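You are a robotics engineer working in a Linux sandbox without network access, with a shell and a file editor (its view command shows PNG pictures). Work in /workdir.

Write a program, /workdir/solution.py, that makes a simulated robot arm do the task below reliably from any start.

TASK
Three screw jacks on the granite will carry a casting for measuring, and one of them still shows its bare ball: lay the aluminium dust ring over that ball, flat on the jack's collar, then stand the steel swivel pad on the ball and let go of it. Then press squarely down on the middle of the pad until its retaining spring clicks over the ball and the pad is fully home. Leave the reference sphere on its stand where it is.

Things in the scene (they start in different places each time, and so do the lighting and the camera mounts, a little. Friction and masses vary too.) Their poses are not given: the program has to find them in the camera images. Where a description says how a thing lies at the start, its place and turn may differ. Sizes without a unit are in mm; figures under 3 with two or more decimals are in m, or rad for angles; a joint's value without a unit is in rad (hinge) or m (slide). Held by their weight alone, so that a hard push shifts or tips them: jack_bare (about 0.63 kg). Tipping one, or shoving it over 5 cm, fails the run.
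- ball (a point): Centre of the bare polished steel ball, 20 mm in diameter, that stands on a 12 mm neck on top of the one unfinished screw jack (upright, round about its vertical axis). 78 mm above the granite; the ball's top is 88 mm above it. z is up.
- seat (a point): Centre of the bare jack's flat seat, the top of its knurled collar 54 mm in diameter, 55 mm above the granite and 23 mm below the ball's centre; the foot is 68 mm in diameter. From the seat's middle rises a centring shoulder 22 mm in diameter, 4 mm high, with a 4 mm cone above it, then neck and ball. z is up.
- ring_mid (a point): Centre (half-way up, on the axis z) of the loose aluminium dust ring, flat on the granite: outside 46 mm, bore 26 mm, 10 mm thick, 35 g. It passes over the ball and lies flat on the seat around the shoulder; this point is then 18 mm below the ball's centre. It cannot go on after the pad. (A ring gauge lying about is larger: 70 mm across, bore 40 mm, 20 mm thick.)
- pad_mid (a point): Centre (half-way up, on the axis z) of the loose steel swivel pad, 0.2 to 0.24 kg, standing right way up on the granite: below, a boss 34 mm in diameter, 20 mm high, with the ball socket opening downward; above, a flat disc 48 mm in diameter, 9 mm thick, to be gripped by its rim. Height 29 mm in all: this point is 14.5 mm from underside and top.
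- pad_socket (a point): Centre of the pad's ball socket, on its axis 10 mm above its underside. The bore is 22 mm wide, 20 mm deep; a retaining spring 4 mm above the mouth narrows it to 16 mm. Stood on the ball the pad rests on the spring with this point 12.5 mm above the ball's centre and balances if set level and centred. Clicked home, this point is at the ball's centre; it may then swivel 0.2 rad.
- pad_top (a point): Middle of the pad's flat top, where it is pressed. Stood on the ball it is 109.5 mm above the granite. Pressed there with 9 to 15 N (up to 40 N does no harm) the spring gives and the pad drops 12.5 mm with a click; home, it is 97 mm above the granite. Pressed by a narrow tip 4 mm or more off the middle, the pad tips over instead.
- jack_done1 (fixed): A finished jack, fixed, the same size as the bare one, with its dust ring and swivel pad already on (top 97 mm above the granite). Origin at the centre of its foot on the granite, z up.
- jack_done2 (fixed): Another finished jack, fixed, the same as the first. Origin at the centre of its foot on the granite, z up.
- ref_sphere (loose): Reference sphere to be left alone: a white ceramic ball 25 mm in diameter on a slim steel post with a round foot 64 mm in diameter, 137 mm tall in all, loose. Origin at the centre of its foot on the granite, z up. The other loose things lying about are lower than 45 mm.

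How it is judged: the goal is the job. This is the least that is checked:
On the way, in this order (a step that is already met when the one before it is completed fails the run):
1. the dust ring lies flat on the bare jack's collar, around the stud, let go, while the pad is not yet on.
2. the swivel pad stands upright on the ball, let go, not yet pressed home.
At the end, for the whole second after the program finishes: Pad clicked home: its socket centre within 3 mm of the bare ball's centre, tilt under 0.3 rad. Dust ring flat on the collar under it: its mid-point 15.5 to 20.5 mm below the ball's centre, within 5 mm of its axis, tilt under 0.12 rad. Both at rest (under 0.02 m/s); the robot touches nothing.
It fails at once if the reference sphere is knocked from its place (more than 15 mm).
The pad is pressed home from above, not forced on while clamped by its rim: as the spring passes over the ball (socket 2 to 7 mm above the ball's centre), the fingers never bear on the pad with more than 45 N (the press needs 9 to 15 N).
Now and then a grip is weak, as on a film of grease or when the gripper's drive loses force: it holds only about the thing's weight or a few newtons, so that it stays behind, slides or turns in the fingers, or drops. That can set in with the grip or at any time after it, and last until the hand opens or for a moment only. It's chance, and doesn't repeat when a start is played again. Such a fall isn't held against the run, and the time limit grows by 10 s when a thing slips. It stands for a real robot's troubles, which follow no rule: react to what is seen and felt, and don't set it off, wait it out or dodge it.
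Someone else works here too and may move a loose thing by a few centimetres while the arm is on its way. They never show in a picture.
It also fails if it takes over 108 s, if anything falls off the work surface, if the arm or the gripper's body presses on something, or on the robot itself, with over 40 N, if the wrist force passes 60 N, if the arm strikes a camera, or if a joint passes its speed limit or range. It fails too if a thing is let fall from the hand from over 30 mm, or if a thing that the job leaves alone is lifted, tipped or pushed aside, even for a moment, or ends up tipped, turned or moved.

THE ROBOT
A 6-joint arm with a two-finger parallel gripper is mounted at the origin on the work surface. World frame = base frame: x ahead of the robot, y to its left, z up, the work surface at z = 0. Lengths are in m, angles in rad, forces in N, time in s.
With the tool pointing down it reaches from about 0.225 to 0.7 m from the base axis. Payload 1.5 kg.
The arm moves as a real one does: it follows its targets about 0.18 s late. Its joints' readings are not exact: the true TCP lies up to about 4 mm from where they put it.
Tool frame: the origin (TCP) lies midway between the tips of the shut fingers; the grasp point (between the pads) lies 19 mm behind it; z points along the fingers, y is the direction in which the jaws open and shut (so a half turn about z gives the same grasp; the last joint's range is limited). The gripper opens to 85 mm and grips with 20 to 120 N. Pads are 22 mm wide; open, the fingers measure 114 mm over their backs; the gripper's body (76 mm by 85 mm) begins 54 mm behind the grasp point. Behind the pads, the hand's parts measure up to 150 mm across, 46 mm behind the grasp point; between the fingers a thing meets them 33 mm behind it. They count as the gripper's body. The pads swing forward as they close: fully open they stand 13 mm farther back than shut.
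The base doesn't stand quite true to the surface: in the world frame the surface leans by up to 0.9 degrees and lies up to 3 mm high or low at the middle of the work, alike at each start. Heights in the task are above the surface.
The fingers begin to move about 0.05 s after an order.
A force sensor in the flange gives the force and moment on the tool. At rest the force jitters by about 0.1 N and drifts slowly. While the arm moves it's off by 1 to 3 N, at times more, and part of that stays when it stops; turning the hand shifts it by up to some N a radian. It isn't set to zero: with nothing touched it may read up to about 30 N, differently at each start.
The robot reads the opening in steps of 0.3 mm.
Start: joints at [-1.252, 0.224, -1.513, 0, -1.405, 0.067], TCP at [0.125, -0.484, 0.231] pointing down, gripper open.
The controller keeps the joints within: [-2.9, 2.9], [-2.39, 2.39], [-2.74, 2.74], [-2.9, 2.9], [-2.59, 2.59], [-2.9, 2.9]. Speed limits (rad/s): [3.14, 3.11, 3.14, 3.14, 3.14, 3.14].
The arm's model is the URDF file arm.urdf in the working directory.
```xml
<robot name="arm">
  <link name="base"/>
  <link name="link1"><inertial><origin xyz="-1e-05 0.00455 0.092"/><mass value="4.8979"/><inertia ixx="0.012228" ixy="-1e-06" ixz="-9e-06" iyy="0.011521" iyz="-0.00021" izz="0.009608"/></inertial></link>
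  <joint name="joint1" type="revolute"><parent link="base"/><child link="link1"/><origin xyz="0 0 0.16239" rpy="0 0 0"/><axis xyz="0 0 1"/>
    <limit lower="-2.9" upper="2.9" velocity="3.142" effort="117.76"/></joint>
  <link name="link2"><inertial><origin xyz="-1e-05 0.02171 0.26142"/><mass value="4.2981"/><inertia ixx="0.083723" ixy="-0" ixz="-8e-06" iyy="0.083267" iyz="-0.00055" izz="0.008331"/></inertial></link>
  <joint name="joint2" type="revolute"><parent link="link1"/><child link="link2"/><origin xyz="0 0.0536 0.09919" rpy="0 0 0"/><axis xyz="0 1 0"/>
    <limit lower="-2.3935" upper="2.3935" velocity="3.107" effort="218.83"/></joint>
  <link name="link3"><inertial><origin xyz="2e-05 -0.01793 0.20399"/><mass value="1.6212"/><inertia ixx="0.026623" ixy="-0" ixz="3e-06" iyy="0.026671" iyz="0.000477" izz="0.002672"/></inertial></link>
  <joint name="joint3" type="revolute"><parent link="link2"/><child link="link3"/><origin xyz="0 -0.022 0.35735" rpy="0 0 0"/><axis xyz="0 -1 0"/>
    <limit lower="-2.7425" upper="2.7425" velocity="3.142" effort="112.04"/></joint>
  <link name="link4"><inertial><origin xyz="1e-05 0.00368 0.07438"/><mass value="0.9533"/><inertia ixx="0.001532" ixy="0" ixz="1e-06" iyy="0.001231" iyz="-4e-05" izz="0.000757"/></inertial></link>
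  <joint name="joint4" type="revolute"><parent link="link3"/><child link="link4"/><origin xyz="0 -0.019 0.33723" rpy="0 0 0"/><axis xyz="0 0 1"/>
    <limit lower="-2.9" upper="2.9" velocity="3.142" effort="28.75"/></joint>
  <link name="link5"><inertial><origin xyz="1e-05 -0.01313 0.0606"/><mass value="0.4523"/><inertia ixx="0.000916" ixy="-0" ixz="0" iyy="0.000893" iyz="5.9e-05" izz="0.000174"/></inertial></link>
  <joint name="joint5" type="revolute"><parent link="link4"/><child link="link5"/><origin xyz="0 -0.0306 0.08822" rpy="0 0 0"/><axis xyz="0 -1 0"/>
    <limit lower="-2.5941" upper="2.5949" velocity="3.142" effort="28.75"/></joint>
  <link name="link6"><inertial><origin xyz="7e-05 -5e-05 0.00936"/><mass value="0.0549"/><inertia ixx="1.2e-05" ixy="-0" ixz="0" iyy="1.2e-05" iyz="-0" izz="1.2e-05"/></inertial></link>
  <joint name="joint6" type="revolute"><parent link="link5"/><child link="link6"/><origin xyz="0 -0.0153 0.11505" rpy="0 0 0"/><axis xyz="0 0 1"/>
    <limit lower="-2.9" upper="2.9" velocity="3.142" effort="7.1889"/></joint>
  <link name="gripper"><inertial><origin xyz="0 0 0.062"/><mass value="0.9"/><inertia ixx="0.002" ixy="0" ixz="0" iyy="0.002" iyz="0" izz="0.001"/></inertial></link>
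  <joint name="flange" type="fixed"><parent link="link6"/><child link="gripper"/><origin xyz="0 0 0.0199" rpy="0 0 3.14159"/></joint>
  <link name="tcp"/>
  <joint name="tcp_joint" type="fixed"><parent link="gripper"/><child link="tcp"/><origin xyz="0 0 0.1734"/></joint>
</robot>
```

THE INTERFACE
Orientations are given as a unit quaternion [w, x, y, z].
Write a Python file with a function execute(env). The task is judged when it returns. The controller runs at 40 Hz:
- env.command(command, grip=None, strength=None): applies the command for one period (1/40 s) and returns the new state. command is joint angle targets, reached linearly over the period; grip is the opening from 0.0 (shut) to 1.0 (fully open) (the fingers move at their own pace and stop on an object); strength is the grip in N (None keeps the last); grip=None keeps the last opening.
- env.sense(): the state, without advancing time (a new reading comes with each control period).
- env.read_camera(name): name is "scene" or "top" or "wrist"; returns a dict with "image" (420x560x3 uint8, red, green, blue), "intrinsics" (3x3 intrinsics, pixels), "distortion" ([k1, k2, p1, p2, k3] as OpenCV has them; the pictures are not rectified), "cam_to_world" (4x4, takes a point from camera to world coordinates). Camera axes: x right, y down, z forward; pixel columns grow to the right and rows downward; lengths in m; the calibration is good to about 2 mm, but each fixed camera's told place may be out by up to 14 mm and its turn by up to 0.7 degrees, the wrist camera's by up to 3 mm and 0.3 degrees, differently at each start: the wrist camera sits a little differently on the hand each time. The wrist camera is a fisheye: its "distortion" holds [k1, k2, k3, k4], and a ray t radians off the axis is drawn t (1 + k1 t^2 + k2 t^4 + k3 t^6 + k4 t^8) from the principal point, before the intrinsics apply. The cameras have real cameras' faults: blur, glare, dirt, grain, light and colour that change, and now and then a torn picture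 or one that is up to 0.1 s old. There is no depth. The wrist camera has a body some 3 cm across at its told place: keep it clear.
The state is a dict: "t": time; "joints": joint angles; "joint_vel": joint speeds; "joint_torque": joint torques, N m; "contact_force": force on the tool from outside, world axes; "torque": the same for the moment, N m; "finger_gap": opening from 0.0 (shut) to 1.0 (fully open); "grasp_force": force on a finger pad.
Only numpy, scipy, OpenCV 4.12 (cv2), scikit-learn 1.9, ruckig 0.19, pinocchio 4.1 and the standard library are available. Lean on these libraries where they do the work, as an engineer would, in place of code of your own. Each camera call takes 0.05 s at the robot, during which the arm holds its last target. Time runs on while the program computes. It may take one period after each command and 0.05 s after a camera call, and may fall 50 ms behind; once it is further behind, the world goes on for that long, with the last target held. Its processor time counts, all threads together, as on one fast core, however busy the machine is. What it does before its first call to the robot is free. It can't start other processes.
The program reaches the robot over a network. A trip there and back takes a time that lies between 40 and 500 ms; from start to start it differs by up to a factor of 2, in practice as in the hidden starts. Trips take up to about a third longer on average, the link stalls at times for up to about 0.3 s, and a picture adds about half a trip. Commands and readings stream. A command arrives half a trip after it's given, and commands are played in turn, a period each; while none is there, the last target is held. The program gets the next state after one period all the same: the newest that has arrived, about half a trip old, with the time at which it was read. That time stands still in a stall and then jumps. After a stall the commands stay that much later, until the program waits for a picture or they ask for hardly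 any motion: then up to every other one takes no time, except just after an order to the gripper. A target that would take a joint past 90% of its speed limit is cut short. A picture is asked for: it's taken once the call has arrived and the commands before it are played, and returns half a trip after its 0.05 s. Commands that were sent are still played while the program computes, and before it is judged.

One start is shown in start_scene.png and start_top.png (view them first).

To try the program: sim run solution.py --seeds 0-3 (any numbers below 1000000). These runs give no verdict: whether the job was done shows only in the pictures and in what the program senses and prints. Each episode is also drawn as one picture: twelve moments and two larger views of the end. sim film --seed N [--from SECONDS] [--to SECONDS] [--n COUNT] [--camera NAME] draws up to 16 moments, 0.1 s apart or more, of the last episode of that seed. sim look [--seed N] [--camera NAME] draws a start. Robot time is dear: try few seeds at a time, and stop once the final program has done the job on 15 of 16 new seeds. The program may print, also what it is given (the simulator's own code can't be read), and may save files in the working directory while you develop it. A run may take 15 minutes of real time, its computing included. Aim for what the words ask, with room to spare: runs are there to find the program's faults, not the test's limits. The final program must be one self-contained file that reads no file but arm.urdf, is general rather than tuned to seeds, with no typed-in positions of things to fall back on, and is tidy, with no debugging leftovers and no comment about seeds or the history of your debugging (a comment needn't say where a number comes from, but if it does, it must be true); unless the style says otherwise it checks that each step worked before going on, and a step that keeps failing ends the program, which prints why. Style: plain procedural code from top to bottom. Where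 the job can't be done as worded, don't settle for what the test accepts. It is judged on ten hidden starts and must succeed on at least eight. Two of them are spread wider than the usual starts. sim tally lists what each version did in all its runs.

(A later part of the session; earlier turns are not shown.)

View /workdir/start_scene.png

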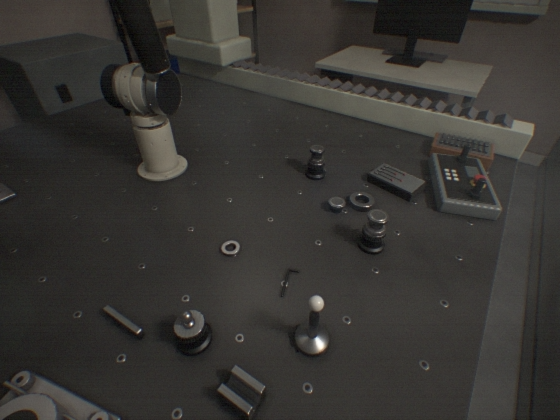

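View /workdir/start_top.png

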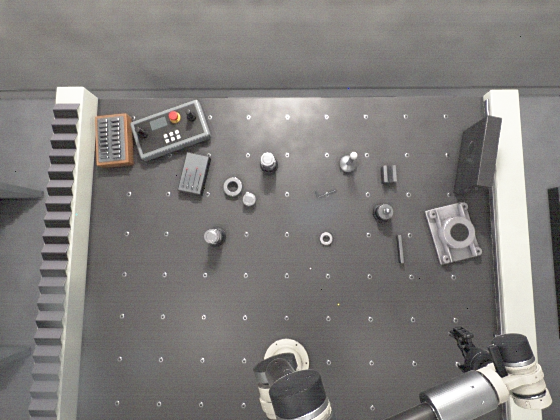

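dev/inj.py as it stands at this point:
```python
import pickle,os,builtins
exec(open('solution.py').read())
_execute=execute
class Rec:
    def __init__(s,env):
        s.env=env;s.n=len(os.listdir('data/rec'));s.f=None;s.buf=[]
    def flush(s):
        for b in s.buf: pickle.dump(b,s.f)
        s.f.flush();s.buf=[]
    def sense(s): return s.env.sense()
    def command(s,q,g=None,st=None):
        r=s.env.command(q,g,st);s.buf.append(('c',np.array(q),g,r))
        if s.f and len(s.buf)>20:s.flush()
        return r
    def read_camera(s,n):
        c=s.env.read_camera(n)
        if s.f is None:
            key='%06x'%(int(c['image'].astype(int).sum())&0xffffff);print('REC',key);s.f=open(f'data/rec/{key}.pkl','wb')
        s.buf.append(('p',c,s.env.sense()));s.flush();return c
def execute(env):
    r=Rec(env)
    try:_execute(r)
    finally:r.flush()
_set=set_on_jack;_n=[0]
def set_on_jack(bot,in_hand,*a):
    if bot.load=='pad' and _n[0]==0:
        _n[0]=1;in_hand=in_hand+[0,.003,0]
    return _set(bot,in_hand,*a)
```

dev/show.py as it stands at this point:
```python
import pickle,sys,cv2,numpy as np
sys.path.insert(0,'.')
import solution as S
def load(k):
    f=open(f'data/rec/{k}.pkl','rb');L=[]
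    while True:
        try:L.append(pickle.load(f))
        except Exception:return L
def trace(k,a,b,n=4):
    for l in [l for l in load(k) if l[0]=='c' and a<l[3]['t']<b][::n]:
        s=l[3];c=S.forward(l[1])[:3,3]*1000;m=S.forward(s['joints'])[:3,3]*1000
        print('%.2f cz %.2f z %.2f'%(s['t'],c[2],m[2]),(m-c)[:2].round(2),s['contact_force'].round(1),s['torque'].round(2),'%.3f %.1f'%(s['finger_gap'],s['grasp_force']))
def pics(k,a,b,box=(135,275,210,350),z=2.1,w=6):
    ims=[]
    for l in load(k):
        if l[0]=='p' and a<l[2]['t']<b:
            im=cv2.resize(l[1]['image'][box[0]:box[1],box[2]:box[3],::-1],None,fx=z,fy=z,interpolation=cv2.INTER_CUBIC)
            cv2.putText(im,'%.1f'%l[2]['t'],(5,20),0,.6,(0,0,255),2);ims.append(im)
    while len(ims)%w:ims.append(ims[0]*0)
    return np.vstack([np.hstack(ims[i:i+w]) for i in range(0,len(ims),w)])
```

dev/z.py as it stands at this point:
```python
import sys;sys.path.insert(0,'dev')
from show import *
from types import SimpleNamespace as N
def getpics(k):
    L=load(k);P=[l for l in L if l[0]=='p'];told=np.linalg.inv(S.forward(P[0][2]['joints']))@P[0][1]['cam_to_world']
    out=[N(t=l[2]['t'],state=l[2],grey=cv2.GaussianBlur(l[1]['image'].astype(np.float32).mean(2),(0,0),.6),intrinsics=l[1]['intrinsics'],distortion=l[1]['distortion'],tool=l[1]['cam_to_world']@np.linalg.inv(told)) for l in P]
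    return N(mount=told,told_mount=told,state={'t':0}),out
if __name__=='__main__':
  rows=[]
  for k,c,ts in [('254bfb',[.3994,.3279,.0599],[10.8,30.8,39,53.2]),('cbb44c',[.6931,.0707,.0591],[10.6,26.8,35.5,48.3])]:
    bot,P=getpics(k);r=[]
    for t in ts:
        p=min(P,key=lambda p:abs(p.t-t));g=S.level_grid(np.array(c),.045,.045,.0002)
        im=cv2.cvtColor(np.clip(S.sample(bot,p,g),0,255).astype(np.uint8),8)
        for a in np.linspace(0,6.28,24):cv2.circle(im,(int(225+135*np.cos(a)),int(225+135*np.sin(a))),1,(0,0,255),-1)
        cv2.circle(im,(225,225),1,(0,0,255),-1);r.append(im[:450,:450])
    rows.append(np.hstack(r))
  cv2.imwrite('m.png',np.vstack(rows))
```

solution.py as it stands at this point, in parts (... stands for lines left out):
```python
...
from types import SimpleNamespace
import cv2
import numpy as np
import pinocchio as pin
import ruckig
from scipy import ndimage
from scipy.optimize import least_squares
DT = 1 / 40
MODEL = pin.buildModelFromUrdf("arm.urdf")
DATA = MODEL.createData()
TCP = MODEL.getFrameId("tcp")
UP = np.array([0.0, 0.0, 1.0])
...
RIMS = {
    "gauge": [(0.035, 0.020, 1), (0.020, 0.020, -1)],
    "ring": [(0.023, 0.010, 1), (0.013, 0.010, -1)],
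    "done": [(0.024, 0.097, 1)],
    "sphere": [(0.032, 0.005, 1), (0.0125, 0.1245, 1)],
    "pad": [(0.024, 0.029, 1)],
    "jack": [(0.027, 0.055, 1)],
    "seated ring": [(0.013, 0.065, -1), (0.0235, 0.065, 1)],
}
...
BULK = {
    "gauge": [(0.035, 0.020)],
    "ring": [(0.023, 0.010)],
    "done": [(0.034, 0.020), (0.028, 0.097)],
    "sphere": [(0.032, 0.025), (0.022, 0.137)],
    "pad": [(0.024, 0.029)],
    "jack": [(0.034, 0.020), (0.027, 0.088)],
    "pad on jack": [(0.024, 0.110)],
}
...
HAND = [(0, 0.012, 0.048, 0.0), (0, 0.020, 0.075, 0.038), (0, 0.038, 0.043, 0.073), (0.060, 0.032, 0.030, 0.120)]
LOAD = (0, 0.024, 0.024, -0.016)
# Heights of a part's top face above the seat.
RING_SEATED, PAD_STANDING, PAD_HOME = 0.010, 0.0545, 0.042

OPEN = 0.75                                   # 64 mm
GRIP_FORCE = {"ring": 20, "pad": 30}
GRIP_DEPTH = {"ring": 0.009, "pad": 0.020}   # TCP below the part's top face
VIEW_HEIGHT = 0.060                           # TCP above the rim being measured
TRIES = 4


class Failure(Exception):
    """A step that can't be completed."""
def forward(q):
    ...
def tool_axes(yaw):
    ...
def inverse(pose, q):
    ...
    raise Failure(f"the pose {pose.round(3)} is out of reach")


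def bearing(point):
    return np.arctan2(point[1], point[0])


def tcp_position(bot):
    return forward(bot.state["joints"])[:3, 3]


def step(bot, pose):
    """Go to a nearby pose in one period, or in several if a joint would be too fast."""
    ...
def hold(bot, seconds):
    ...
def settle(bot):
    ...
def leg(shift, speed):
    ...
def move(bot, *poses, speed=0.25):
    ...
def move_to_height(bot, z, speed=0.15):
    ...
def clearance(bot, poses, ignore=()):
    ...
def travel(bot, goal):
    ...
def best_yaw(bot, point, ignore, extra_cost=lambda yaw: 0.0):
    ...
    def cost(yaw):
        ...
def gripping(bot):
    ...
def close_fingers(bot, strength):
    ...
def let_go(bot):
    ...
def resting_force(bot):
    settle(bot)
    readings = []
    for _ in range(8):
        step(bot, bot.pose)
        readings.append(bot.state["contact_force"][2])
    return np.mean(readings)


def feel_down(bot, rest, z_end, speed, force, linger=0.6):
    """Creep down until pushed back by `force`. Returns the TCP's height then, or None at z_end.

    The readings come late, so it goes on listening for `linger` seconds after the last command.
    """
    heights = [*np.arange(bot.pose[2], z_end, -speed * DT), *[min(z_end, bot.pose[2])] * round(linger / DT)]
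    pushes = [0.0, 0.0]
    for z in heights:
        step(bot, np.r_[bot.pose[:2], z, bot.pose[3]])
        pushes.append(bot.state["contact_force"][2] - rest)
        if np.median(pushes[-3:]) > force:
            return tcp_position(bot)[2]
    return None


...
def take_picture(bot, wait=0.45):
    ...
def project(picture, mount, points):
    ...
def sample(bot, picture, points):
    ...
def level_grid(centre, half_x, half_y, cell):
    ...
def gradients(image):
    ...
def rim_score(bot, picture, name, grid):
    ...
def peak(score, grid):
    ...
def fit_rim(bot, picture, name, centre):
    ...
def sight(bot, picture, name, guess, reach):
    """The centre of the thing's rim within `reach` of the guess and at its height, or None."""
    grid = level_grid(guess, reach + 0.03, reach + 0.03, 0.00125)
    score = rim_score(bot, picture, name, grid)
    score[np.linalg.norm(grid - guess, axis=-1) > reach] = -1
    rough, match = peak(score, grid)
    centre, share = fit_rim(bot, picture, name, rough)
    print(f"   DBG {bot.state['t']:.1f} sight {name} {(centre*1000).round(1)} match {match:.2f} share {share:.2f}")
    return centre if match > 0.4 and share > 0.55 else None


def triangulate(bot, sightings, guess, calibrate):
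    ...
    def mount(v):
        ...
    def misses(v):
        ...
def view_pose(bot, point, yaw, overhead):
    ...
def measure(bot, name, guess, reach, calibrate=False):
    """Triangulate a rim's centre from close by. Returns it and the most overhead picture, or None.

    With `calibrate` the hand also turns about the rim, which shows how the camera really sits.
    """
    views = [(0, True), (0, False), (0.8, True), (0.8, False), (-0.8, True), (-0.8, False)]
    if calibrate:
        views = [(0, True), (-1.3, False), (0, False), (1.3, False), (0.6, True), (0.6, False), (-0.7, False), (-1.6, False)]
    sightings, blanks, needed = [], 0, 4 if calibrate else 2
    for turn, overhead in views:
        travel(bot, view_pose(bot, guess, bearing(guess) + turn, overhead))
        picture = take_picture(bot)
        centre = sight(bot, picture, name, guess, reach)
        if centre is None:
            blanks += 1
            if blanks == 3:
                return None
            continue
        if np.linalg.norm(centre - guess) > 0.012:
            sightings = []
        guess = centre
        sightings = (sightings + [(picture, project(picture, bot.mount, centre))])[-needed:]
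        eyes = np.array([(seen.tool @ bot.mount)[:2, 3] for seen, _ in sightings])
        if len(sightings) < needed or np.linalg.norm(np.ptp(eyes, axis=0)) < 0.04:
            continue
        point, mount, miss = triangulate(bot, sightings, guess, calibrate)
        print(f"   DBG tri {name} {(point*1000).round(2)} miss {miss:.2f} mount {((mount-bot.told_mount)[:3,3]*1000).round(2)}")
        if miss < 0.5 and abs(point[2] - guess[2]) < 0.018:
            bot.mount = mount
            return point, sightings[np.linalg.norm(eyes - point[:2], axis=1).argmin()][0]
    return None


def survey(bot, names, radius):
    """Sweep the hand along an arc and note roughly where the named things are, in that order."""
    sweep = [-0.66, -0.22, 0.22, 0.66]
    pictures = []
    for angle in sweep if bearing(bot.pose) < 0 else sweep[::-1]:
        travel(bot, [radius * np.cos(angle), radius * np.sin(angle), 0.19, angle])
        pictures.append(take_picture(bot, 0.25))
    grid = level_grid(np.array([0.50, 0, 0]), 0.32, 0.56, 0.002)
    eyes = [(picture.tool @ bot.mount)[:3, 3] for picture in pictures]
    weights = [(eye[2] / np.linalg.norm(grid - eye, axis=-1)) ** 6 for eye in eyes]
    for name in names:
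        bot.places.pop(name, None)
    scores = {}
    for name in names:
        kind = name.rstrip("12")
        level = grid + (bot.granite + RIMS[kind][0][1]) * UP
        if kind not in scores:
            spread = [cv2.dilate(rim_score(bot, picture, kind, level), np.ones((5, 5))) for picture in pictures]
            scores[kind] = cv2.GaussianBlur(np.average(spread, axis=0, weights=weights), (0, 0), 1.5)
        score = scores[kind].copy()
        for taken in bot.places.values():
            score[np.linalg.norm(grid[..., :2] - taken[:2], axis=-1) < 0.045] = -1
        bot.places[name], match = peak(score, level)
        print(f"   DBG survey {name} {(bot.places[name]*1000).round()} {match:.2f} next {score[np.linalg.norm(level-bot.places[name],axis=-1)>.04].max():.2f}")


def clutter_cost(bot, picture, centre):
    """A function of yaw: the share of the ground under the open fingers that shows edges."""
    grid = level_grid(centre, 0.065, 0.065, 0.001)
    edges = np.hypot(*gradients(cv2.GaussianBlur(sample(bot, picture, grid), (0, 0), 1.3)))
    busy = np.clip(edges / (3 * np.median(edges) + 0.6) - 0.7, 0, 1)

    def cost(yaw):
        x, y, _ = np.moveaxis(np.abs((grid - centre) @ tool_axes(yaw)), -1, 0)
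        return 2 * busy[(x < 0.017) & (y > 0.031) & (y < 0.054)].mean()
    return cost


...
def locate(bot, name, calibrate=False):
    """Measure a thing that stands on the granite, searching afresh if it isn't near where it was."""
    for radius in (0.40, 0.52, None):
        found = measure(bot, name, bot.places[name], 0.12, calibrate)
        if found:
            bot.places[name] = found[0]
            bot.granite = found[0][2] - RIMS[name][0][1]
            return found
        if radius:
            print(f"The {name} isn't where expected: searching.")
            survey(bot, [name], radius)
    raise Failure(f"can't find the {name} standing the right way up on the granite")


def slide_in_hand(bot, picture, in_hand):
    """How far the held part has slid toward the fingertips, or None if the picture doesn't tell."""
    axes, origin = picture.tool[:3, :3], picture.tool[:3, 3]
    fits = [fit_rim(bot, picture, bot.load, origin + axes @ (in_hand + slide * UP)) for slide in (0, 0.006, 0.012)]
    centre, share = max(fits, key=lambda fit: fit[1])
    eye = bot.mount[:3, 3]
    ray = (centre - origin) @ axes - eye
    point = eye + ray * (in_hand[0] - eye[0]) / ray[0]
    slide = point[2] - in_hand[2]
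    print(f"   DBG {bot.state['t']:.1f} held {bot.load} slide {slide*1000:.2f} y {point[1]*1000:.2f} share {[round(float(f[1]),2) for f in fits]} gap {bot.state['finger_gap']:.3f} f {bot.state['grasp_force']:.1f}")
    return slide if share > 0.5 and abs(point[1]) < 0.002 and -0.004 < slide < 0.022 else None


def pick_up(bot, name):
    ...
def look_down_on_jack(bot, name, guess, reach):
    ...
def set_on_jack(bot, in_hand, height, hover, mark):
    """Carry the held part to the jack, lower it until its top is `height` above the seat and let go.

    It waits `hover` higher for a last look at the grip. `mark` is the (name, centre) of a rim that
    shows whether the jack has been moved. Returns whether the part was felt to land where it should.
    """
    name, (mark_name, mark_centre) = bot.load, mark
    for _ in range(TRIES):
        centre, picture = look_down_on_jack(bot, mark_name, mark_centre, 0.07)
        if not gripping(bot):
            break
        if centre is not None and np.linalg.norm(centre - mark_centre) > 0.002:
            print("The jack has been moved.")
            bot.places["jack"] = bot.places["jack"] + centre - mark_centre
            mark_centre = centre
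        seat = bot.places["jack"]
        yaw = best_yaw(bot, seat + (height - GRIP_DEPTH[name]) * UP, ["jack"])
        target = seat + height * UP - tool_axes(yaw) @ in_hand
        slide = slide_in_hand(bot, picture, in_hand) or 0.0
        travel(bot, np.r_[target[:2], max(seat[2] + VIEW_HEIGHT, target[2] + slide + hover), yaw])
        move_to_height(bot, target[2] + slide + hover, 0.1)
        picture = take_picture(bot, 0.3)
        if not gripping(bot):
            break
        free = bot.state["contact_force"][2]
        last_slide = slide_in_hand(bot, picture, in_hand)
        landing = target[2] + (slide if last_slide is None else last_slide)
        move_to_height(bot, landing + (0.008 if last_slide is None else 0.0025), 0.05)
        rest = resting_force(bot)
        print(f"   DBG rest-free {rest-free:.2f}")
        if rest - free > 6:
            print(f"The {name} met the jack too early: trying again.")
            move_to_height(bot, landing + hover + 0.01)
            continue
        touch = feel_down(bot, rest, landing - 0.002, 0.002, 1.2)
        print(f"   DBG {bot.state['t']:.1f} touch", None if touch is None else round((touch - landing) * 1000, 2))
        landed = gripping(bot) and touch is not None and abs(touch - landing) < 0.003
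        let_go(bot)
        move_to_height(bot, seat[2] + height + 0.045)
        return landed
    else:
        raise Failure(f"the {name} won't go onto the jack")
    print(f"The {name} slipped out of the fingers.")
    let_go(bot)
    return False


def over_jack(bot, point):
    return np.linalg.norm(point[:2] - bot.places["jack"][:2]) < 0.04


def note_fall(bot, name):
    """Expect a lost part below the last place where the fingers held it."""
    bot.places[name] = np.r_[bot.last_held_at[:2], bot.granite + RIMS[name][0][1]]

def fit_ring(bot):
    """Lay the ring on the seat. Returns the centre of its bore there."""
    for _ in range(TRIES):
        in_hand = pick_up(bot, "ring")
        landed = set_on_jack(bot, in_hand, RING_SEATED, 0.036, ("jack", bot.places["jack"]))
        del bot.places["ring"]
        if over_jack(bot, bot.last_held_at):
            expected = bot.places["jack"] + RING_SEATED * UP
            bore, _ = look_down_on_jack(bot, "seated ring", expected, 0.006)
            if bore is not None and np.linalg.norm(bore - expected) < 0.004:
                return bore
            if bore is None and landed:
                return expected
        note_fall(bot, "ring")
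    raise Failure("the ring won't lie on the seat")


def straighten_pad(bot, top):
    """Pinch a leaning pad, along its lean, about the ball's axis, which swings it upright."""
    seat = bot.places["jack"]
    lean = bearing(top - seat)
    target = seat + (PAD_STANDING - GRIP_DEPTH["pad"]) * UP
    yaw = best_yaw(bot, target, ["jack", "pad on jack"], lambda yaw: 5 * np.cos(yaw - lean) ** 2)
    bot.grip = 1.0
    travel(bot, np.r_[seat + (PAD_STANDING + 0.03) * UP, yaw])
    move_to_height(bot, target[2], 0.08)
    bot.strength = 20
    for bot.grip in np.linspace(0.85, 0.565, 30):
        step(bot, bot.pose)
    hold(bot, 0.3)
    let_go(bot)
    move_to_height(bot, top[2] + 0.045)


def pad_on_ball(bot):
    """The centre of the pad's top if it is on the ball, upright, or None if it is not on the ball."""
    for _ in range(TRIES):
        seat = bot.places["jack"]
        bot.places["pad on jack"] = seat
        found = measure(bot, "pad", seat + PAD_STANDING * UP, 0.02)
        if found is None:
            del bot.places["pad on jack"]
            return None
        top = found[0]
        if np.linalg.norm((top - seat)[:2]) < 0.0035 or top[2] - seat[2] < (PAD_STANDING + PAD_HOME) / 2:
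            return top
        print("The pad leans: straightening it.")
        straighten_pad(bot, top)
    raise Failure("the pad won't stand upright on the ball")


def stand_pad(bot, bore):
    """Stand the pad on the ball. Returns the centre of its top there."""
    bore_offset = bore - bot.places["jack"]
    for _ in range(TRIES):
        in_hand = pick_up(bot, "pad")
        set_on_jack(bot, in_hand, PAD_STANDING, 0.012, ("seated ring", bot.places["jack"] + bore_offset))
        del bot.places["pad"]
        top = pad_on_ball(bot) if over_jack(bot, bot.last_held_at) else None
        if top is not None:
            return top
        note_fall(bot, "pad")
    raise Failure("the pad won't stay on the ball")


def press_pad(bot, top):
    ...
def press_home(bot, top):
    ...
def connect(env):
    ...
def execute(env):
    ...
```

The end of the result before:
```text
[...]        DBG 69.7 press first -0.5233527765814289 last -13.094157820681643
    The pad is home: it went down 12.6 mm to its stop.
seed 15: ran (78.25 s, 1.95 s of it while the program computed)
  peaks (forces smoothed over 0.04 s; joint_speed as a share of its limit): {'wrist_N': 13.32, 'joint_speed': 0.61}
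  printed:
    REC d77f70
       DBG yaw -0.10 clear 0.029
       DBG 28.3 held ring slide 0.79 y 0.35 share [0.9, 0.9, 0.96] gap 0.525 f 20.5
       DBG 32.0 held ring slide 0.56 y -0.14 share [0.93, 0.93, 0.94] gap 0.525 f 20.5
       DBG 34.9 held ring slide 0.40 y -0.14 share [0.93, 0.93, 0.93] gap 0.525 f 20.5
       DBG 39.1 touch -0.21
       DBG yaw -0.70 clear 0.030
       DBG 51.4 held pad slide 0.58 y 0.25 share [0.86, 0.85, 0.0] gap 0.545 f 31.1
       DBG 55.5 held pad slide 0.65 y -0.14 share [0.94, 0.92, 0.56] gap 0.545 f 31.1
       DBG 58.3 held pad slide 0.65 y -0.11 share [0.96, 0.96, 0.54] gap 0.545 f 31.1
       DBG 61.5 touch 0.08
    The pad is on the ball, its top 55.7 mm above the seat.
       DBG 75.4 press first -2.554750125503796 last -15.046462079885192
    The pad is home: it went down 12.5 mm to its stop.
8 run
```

```bash
cd /workdir; python - <<'E'
s=open('solution.py').read()
def rep(a,b):
    global s
    assert s.count(a)==1,a
    s=s.replace(a,b)
rep('"pad": 0.020}','"pad": 0.023}')
rep('''        readings.append(bot.state["contact_force"][2])
    return np.mean(readings)''','''        readings.append(bot.state["contact_force"])
    return np.mean(readings, axis=0)''')
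rep('''pushes.append(bot.state["contact_force"][2] - rest)''','''pushes.append((bot.state["contact_force"] - rest)[2])''')
rep('''    score[np.linalg.norm(grid - guess, axis=-1) > reach] = -1
''','''    score[distance(grid, guess) > reach] = -1
    for other, place in bot.places.items():
        if other not in (name, bot.load, "jack", "pad on jack"):
            score[distance(grid, place) < 0.03] = -1
''')
rep('''def tcp_position''','''def distance(points, point):
    """Distance as seen from above."""
    return np.linalg.norm(points[..., :2] - point[:2], axis=-1)


def tcp_position''')
a=s.index("    for name in names:\n        bot.places.pop");b=s.index("def clutter_cost")
s=s[:a]+'''    scores = {}
    for kind in {name.rstrip("12") for name in names}:
        level = grid + (bot.granite + RIMS[kind][0][1]) * UP
        spread = [cv2.dilate(rim_score(bot, picture, kind, level), np.ones((5, 5))) for picture in pictures]
        scores[kind] = cv2.GaussianBlur(np.average(spread, axis=0, weights=weights), (0, 0), 1.5)
    bot.places = {name: place for name, place in bot.places.items() if name not in names}
    for _ in names:
        free = np.ones(grid.shape[:2], bool)
        for place in bot.places.values():
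            free &= distance(grid, place) > 0.045
        peaks = {name: peak(scores[name.rstrip("12")] * free, grid) for name in names if name not in bot.places}
        name = max(peaks, key=lambda name: peaks[name][1])
        bot.places[name] = peaks[name][0] + (bot.granite + RIMS[name.rstrip("12")][0][1]) * UP
        print(f"   DBG survey {name} {(bot.places[name]*1000).round()} {peaks[name][1]:.2f}")


'''+s[b:]
rep('note roughly where the named things are, in that order."""','note roughly where the named things are, the clearest first."""')
rep("survey(bot, [name], radius)",'survey(bot, [other for other in bot.places if other != "jack" or name == "jack"], radius)')
rep("for slide in (0, 0.006, 0.012)]","for slide in (0, 0.007, 0.014)]")
rep("abs(point[1]) < 0.002 and -0.004 < slide < 0.022 else None","abs(point[1]) < 0.0015 and -0.004 < slide < 0.024 else None")
rep("return slide if share > 0.5","return max(slide, 0.0) if share > 0.5")
a=s.index("        free = bot.state[");b=s.index("        print(f\"   DBG {bot.state['t']:.1f} touch\"")
s=s[:a]+'''        free = bot.state["contact_force"]
        last_slide = slide_in_hand(bot, picture, in_hand)
        landing = target[2] + max(slide, last_slide or 0.0)
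        move_to_height(bot, landing + (0.010 if last_slide is None else 0.003), 0.05)
        rest = resting_force(bot)
        push = rest - free
        print(f"   DBG rest-free {push.round(2)}")
        if push[2] > 4:
            print(f"The {name} met the jack too early: trying again, where it was pushed to.")
            bot.places["jack"] = seat + 0.0012 * np.r_[push[:2], 0] / max(np.linalg.norm(push[:2]), 0.5)
            move_to_height(bot, landing + hover + 0.01)
            continue
        touch = feel_down(bot, rest, target[2] - 0.003, 0.002, 1.2)
'''+s[b:]
rep("abs(touch - landing) < 0.003","abs(touch - landing) < 0.0035")
rep('''    for bot.grip in np.linspace(0.85, 0.565, 30):
        step(bot, bot.pose)''','''    for opening in np.linspace(0.85, 0.56, 30):
        bot.grip = opening
        step(bot, bot.pose)''')
rep('''def over_jack(bot, point):
    return np.linalg.norm(point[:2] - bot.places["jack"][:2]) < 0.04
''','''def last_held_over_jack(bot):
    return distance(bot.last_held_at, bot.places["jack"]) < 0.04
''')
s=s.replace("over_jack(bot, bot.last_held_at)","last_held_over_jack(bot)")
rep("np.linalg.norm((top - seat)[:2]) < 0.0035","distance(top, seat) < 0.0035")
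rep("np.linalg.norm(eyes - point[:2], axis=1).argmin()","distance(eyes, point).argmin()")
rep('''    bore_offset = bore - bot.places["jack"]
''','''    bore_offset = bore - bot.places["jack"]
''')
open('solution.py','w').write(s)
E
cat dev/rec.py > dev/inj.py; cat >> dev/inj.py <<'E'
_set=set_on_jack;_n=[0]
def set_on_jack(bot,in_hand,*a):
    if bot.load=='pad' and _n[0]==0:
        _n[0]=1;in_hand=in_hand+[0,.003,0]
    return _set(bot,in_hand,*a)
_pob=pad_on_ball
def pad_on_ball(bot):
    top=_pob(bot)
    if _n[0]==1:
        _n[0]=2;straighten_pad(bot,top);top=_pob(bot)
    return top
E
cat dev/rec.py > dev/inj2.py; cat >> dev/inj2.py <<'E'
_set=set_on_jack;_done=set()
def set_on_jack(bot,in_hand,*a):
    if bot.load=='pad' and bot.load not in _done:
        _done.add(bot.load);p=bot.pose.copy()
        move(bot,p+[-.05,.04,0,0]);move_to_height(bot,p[2]-.023);hold(bot,.3);bot.grip=OPEN;hold(bot,.5)
        move_to_height(bot,.12);bot.grip=0.;hold(bot,1.2)
        bot.last_held_at=p[:3]+[.05,.17,0]
    return _set(bot,in_hand,*a)
E
sim run dev/inj.py --seeds 3 | cut -c1-170 | sed -n '1,2p;/ring lies/,$p';sim run dev/inj2.py --seeds 6 | cut -c1-170 | sed -n '1,2p;/ring lies/,$p'
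```

```text
seed 3: ran (97.05 s, 2.36 s of it while the program computed)
  peaks (forces smoothed over 0.04 s; joint_speed as a share of its limit): {'wrist_N': 13.46, 'joint_speed': 0.63}; upsets: ['dust_ring was moved 25 mm at 3.1 s']
    The ring lies on the seat.
       DBG 38.9 sight pad [ 584.8 -148.4   29. ] match 0.92 share 1.00
       DBG 40.7 sight pad [ 583.8 -148.3   29. ] match 0.90 share 1.00
       DBG tri pad [ 584.81 -148.54   31.92] miss 0.10 mount [-1.35 -0.24 -0.  ]
       DBG yaw 0.90 clear 0.022
       DBG 46.2 held pad slide -0.43 y 0.05 share [0.96, 0.51, 0.21] gap 0.545 f 31.2
       DBG 49.2 sight seated ring [686.8  49.7  69.3] match 0.86 share 0.82
       DBG 49.2 held pad slide 3.78 y 2.96 share [0.0, 0.38, 0.31] gap 0.545 f 31.2
       DBG 51.7 held pad slide 0.03 y -0.14 share [0.81, 0.4, 0.36] gap 0.545 f 31.2
       DBG rest-free [-0.25 -2.6   5.91]
    The pad met the jack too early: trying again, where it was pushed to.
       DBG 56.4 sight seated ring [686.9  49.6  69.3] match 0.87 share 0.86
       DBG 56.4 held pad slide -0.12 y -0.19 share [0.75, 0.57, 0.0] gap 0.545 f 31.2
       DBG 58.9 held pad slide 9.10 y 1.51 share [0.36, 0.42, 0.28] gap 0.545 f 31.2
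       DBG rest-free [0.64 0.21 0.3 ]
       DBG 64.3 touch 2.31
       DBG 67.1 sight pad [686.5  54.  113.8] match 0.83 share 0.99
       DBG 68.6 sight pad [686.4  53.9 113.8] match 0.73 share 0.54
       DBG 70.3 sight pad [686.4  54.  113.8] match 0.85 share 0.99
       DBG 71.7 sight pad [686.2  53.8 113.8] match 0.75 share 0.57
       DBG tri pad [686.4   53.98 114.65] miss 0.02 mount [-1.35 -0.24 -0.  ]
    The pad leans: straightening it.
       DBG 77.5 sight pad [686.7  49.  113.8] match 0.86 share 0.97
       DBG 79.0 sight pad [686.9  48.8 113.8] match 0.79 share 0.97
       DBG tri pad [686.66  48.93 112.95] miss 0.07 mount [-1.35 -0.24 -0.  ]
       DBG 84.4 sight pad [686.7  49.  113.8] match 0.87 share 0.96
       DBG 85.9 sight pad [686.9  48.8 113.8] match 0.79 share 0.99
       DBG tri pad [686.67  48.9  113.01] miss 0.08 mount [-1.35 -0.24 -0.  ]
    The pad is on the ball, its top 53.8 mm above the seat.
       DBG 94.3 press first -1.4185062599427756 last -12.79641550772051
    The pad is home: it went down 11.4 mm to its stop.
seed 3 drawn, picture: /workdir/pics/film_29_3.png
1 run
seed 6: ran (107.36 s, 3.28 s of it while the program computed)
  peaks (forces smoothed over 0.04 s; joint_speed as a share of its limit): {'wrist_N': 17.05, 'joint_speed': 0.61}
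    The ring lies on the seat.
       DBG 43.2 sight pad [ 430.4 -109.7   29. ] match 0.90 share 1.00
       DBG 44.8 sight pad [ 428.9 -109.3   29. ] match 0.93 share 0.94
       DBG tri pad [ 430.38 -109.74   33.35] miss 0.09 mount [-1.09 -1.02 -0.06]
       DBG yaw 0.00 clear 0.060
       DBG 49.3 held pad slide 0.28 y 0.15 share [0.99, 0.97, 0.4] gap 0.545 f 31.1
       DBG 56.8 sight seated ring [600.5 321.3  72.6] match 0.87 share 0.68
    The pad slipped out of the fingers.
       DBG 59.5 sight pad [364.9  57.5  33.4] match 0.27 share 0.33
       DBG 61.3 sight pad [388.   79.7  33.4] match 0.49 share 0.46
       DBG 63.2 sight pad [382.   -5.3  33.4] match 0.31 share 0.38
    The pad isn't where expected: searching.
       DBG survey gauge [666. 186.  24.] 0.95
       DBG survey pad [380. -68.  33.] 0.94
       DBG survey done1 [688. -64. 101.] 0.90
       DBG survey done2 [ 526. -246.  101.] 0.90
       DBG survey sphere [ 694. -216.    9.] 0.79
       DBG 73.5 sight pad [380.8 -69.3  33.4] match 0.88 share 1.00
       DBG 75.2 sight pad [380.7 -69.6  33.4] match 0.90 share 0.99
       DBG tri pad [380.75 -69.46  33.49] miss 0.11 mount [-1.09 -1.02 -0.06]
       DBG yaw 0.00 clear 0.110
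       DBG 79.7 held pad slide 0.48 y 0.16 share [0.85, 0.85, 0.38] gap 0.545 f 31.1
       DBG 83.6 sight seated ring [600.7 321.2  72.6] match 0.85 share 0.79
       DBG 83.6 held pad slide 0.27 y 0.19 share [1.0, 1.0, 0.28] gap 0.545 f 31.1
       DBG 86.3 held pad slide 0.34 y 0.21 share [1.0, 1.0, 0.0] gap 0.545 f 31.1
       DBG rest-free [ 0.09 -0.48 -0.28]
       DBG 89.2 touch 1.28
       DBG 92.2 sight pad [600.3 321.8 117.1] match 0.91 share 1.00
       DBG 94.0 sight pad [600.1 321.5 117.1] match 0.81 share 0.97
       DBG tri pad [600.34 321.73 117.92] miss 0.10 mount [-1.09 -1.02 -0.06]
    The pad is on the ball, its top 55.3 mm above the seat.
       DBG 104.4 press first -3.083827974360187 last -15.550409167823688
    The pad is home: it went down 12.5 mm to its stop.
seed 6 drawn, picture: /workdir/pics/film_30_6.png
1 run
```

```bash
cd /workdir; ls -t data/rec | head -3; python -c "
import sys,os;sys.path.insert(0,'dev')
from show import *
k=sorted(os.listdir('data/rec'),key=lambda f:-os.path.getmtime('data/rec/'+f))[1][:6]
cv2.imwrite('m.png',np.vstack([pics(k,45,70,(190,280,230,320),3.3),pics('b8791a',47,54,(190,280,230,320),3.3)]))"
```

View /workdir/m.png

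```text
5389a2.pkl
24be6a.pkl
d77f70.pkl
```

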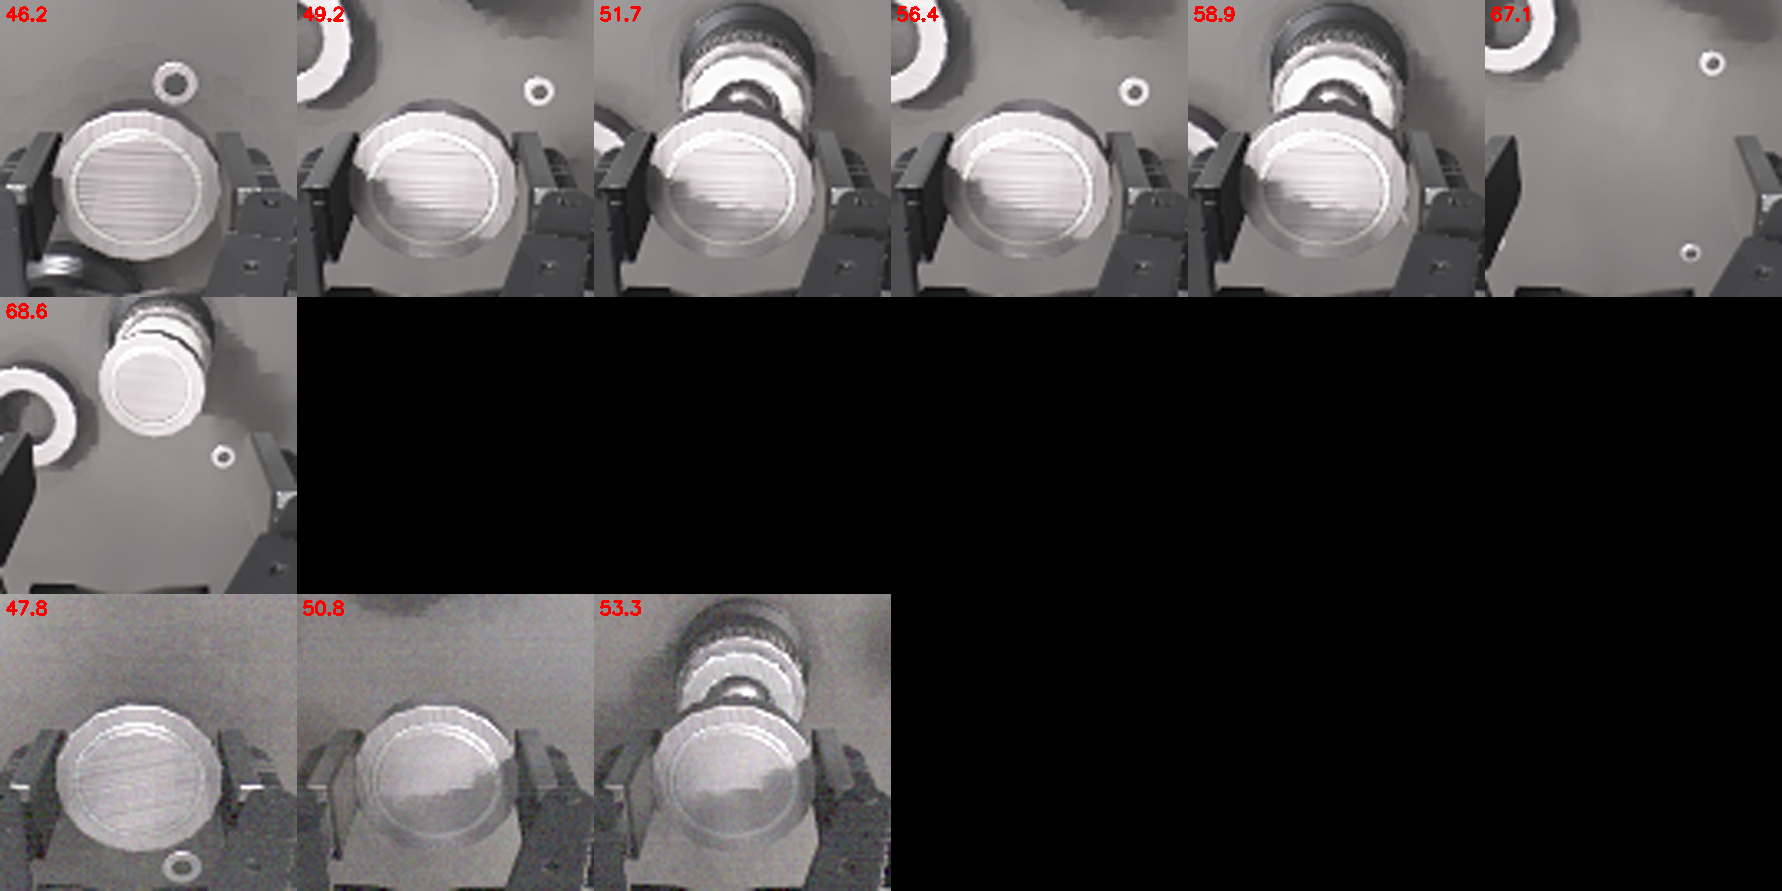

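```bash
cd /workdir; cat > dev/held.py <<'E'
import sys,os,io,contextlib;sys.path.insert(0,'dev')
from z import *
def prof(bot,p,name,in_hand):
    slides=np.arange(-.003,.024,.00025);a=np.linspace(0,2*np.pi,72,endpoint=False);sp=np.stack([np.cos(a),np.sin(a),0*a],-1)
    tot=0
    for r,_,sign in S.RIMS[name]:
        f=lambda rr:S.sample(bot,p,(in_hand+slides[:,None,None]*S.UP+rr*sp)@p.tool[:3,:3].T+p.tool[:3,3])
        d=sign*(f(r-.0007)-f(r+.0007));d=d/np.hypot(d,10)
        tot=tot+np.maximum(d,-.6*d).mean(1)/len(S.RIMS[name])
    return slides,tot
curves={'ring':[],'pad':[]}
for f in sorted(os.listdir('data/rec'),key=lambda f:os.path.getmtime('data/rec/'+f)):
    bot,P=getpics(f[:6]);bot.places={};bot.load=None
    g=P[7].tool[:3,3]-[0,0,.06];sg=[]
    with contextlib.redirect_stdout(io.StringIO()):
      for p in P[5:9]:
        c=S.sight(bot,p,'jack',g,.02)
        if c is not None:sg.append((p,S.project(p,bot.mount,c)))
    _,bot.mount,m=S.triangulate(bot,sg,g,True);o=[]
    for p in P:
        gap=p.state['finger_gap']
        if .44<gap<.62:
            n='ring' if gap<.535 else 'pad';d=.009 if n=='ring' else .023 if f[:6] in('5389a2','24be6a') else .02
            s,t=prof(bot,p,n,np.array([0,0,-d]));i=t.argmax();curves[n].append(t)
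            o.append('%s%.1f %.2f/%.2f'%(n[0],s[i]*1000,t[i],t[np.abs(s-s[i])>.004].max()))
    print(f[:6],' | '.join(o))
E
python dev/held.py
```

```text
cbb44c r0.0 0.93/0.60 | r0.0 0.88/0.59 | r-0.2 0.89/0.64 | p1.0 0.95/0.62 | p0.5 0.93/0.59 | p0.8 0.93/0.57
254bfb r0.0 0.78/0.50 | r0.5 0.80/0.52 | r0.3 0.73/0.54 | p0.5 0.70/0.61 | p7.8 0.67/0.58 | p1.8 0.72/0.62
ce9151 r-1.2 0.94/0.70 | r-1.2 0.74/0.53 | r-1.0 0.78/0.55 | p-0.2 0.79/0.57 | p0.0 0.68/0.59 | p0.0 0.73/0.61
bf8fe3 r-0.2 0.98/0.74 | r-0.7 0.96/0.74 | r-1.0 0.81/0.75 | p-0.5 0.95/0.71 | p-0.2 0.79/0.76 | p-0.5 0.85/0.77
74afb7 r0.3 0.90/0.57 | r0.3 0.90/0.62 | r1.0 0.79/0.57 | r0.8 0.78/0.60 | p0.8 0.87/0.53 | p5.8 0.64/0.55 | p5.5 0.66/0.61
c60c4d r0.0 0.98/0.73 | r0.3 0.93/0.64 | r0.0 0.93/0.74 | p1.0 0.87/0.65 | p1.0 0.88/0.68 | p0.5 0.86/0.71
d69888 r-0.5 0.89/0.58 | r-0.7 0.66/0.53 | r-1.0 0.72/0.62 | p0.0 0.79/0.46 | p0.0 0.70/0.45 | p-0.2 0.75/0.49
1640ce r0.8 0.98/0.60 | r1.0 0.83/0.62 | r0.0 0.88/0.73 | p-0.5 0.89/0.62 | p-0.2 0.80/0.66 | p-0.2 0.83/0.66
a32c3a r0.8 0.94/0.60 | r0.5 0.89/0.73 | r-0.2 0.81/0.71 | p-0.2 0.97/0.61 | p6.3 0.89/0.70 | p6.0 0.89/0.75
67c92e r-0.2 0.97/0.76 | r0.3 0.83/0.63 | r0.3 0.81/0.66 | p0.3 0.96/0.64 | p0.5 0.82/0.61 | p0.5 0.85/0.62
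b8791a r0.5 0.89/0.55 | r0.5 0.75/0.52 | r0.5 0.72/0.55 | p-0.2 0.96/0.57 | p-0.5 0.61/0.59 | p-0.2 0.63/0.63
3cb380 r0.3 0.96/0.78 | r0.5 0.93/0.65 | r0.0 0.84/0.67 | p3.3 0.97/0.64 | p2.8 0.88/0.65 | p3.0 0.89/0.61
35ff01 r0.8 0.95/0.63 | r1.0 0.91/0.66 | r1.3 0.81/0.72 | p3.3 0.99/0.68 | p-0.7 0.97/0.78 | p-0.2 0.77/0.64 | p-0.2 0.76/0.64
d77f70 r1.0 0.94/0.67 | r0.3 0.97/0.70 | r0.5 0.93/0.74 | p1.8 0.93/0.57 | p1.3 0.98/0.66 | p1.3 0.98/0.68
24be6a r0.8 0.92/0.70 | r1.0 0.86/0.61 | r0.5 0.79/0.68 | p0.3 0.93/0.64 | p0.8 0.75/0.66 | p0.5 0.74/0.67 | p0.8 0.75/0.66 | p0.5 0.72/0.67
5389a2 r1.0 0.97/0.76 | r0.5 0.95/0.73 | r0.3 0.90/0.72 | p1.3 0.86/0.66 | p1.0 0.85/0.67 | p0.3 0.91/0.62 | p0.8 0.95/0.58
```

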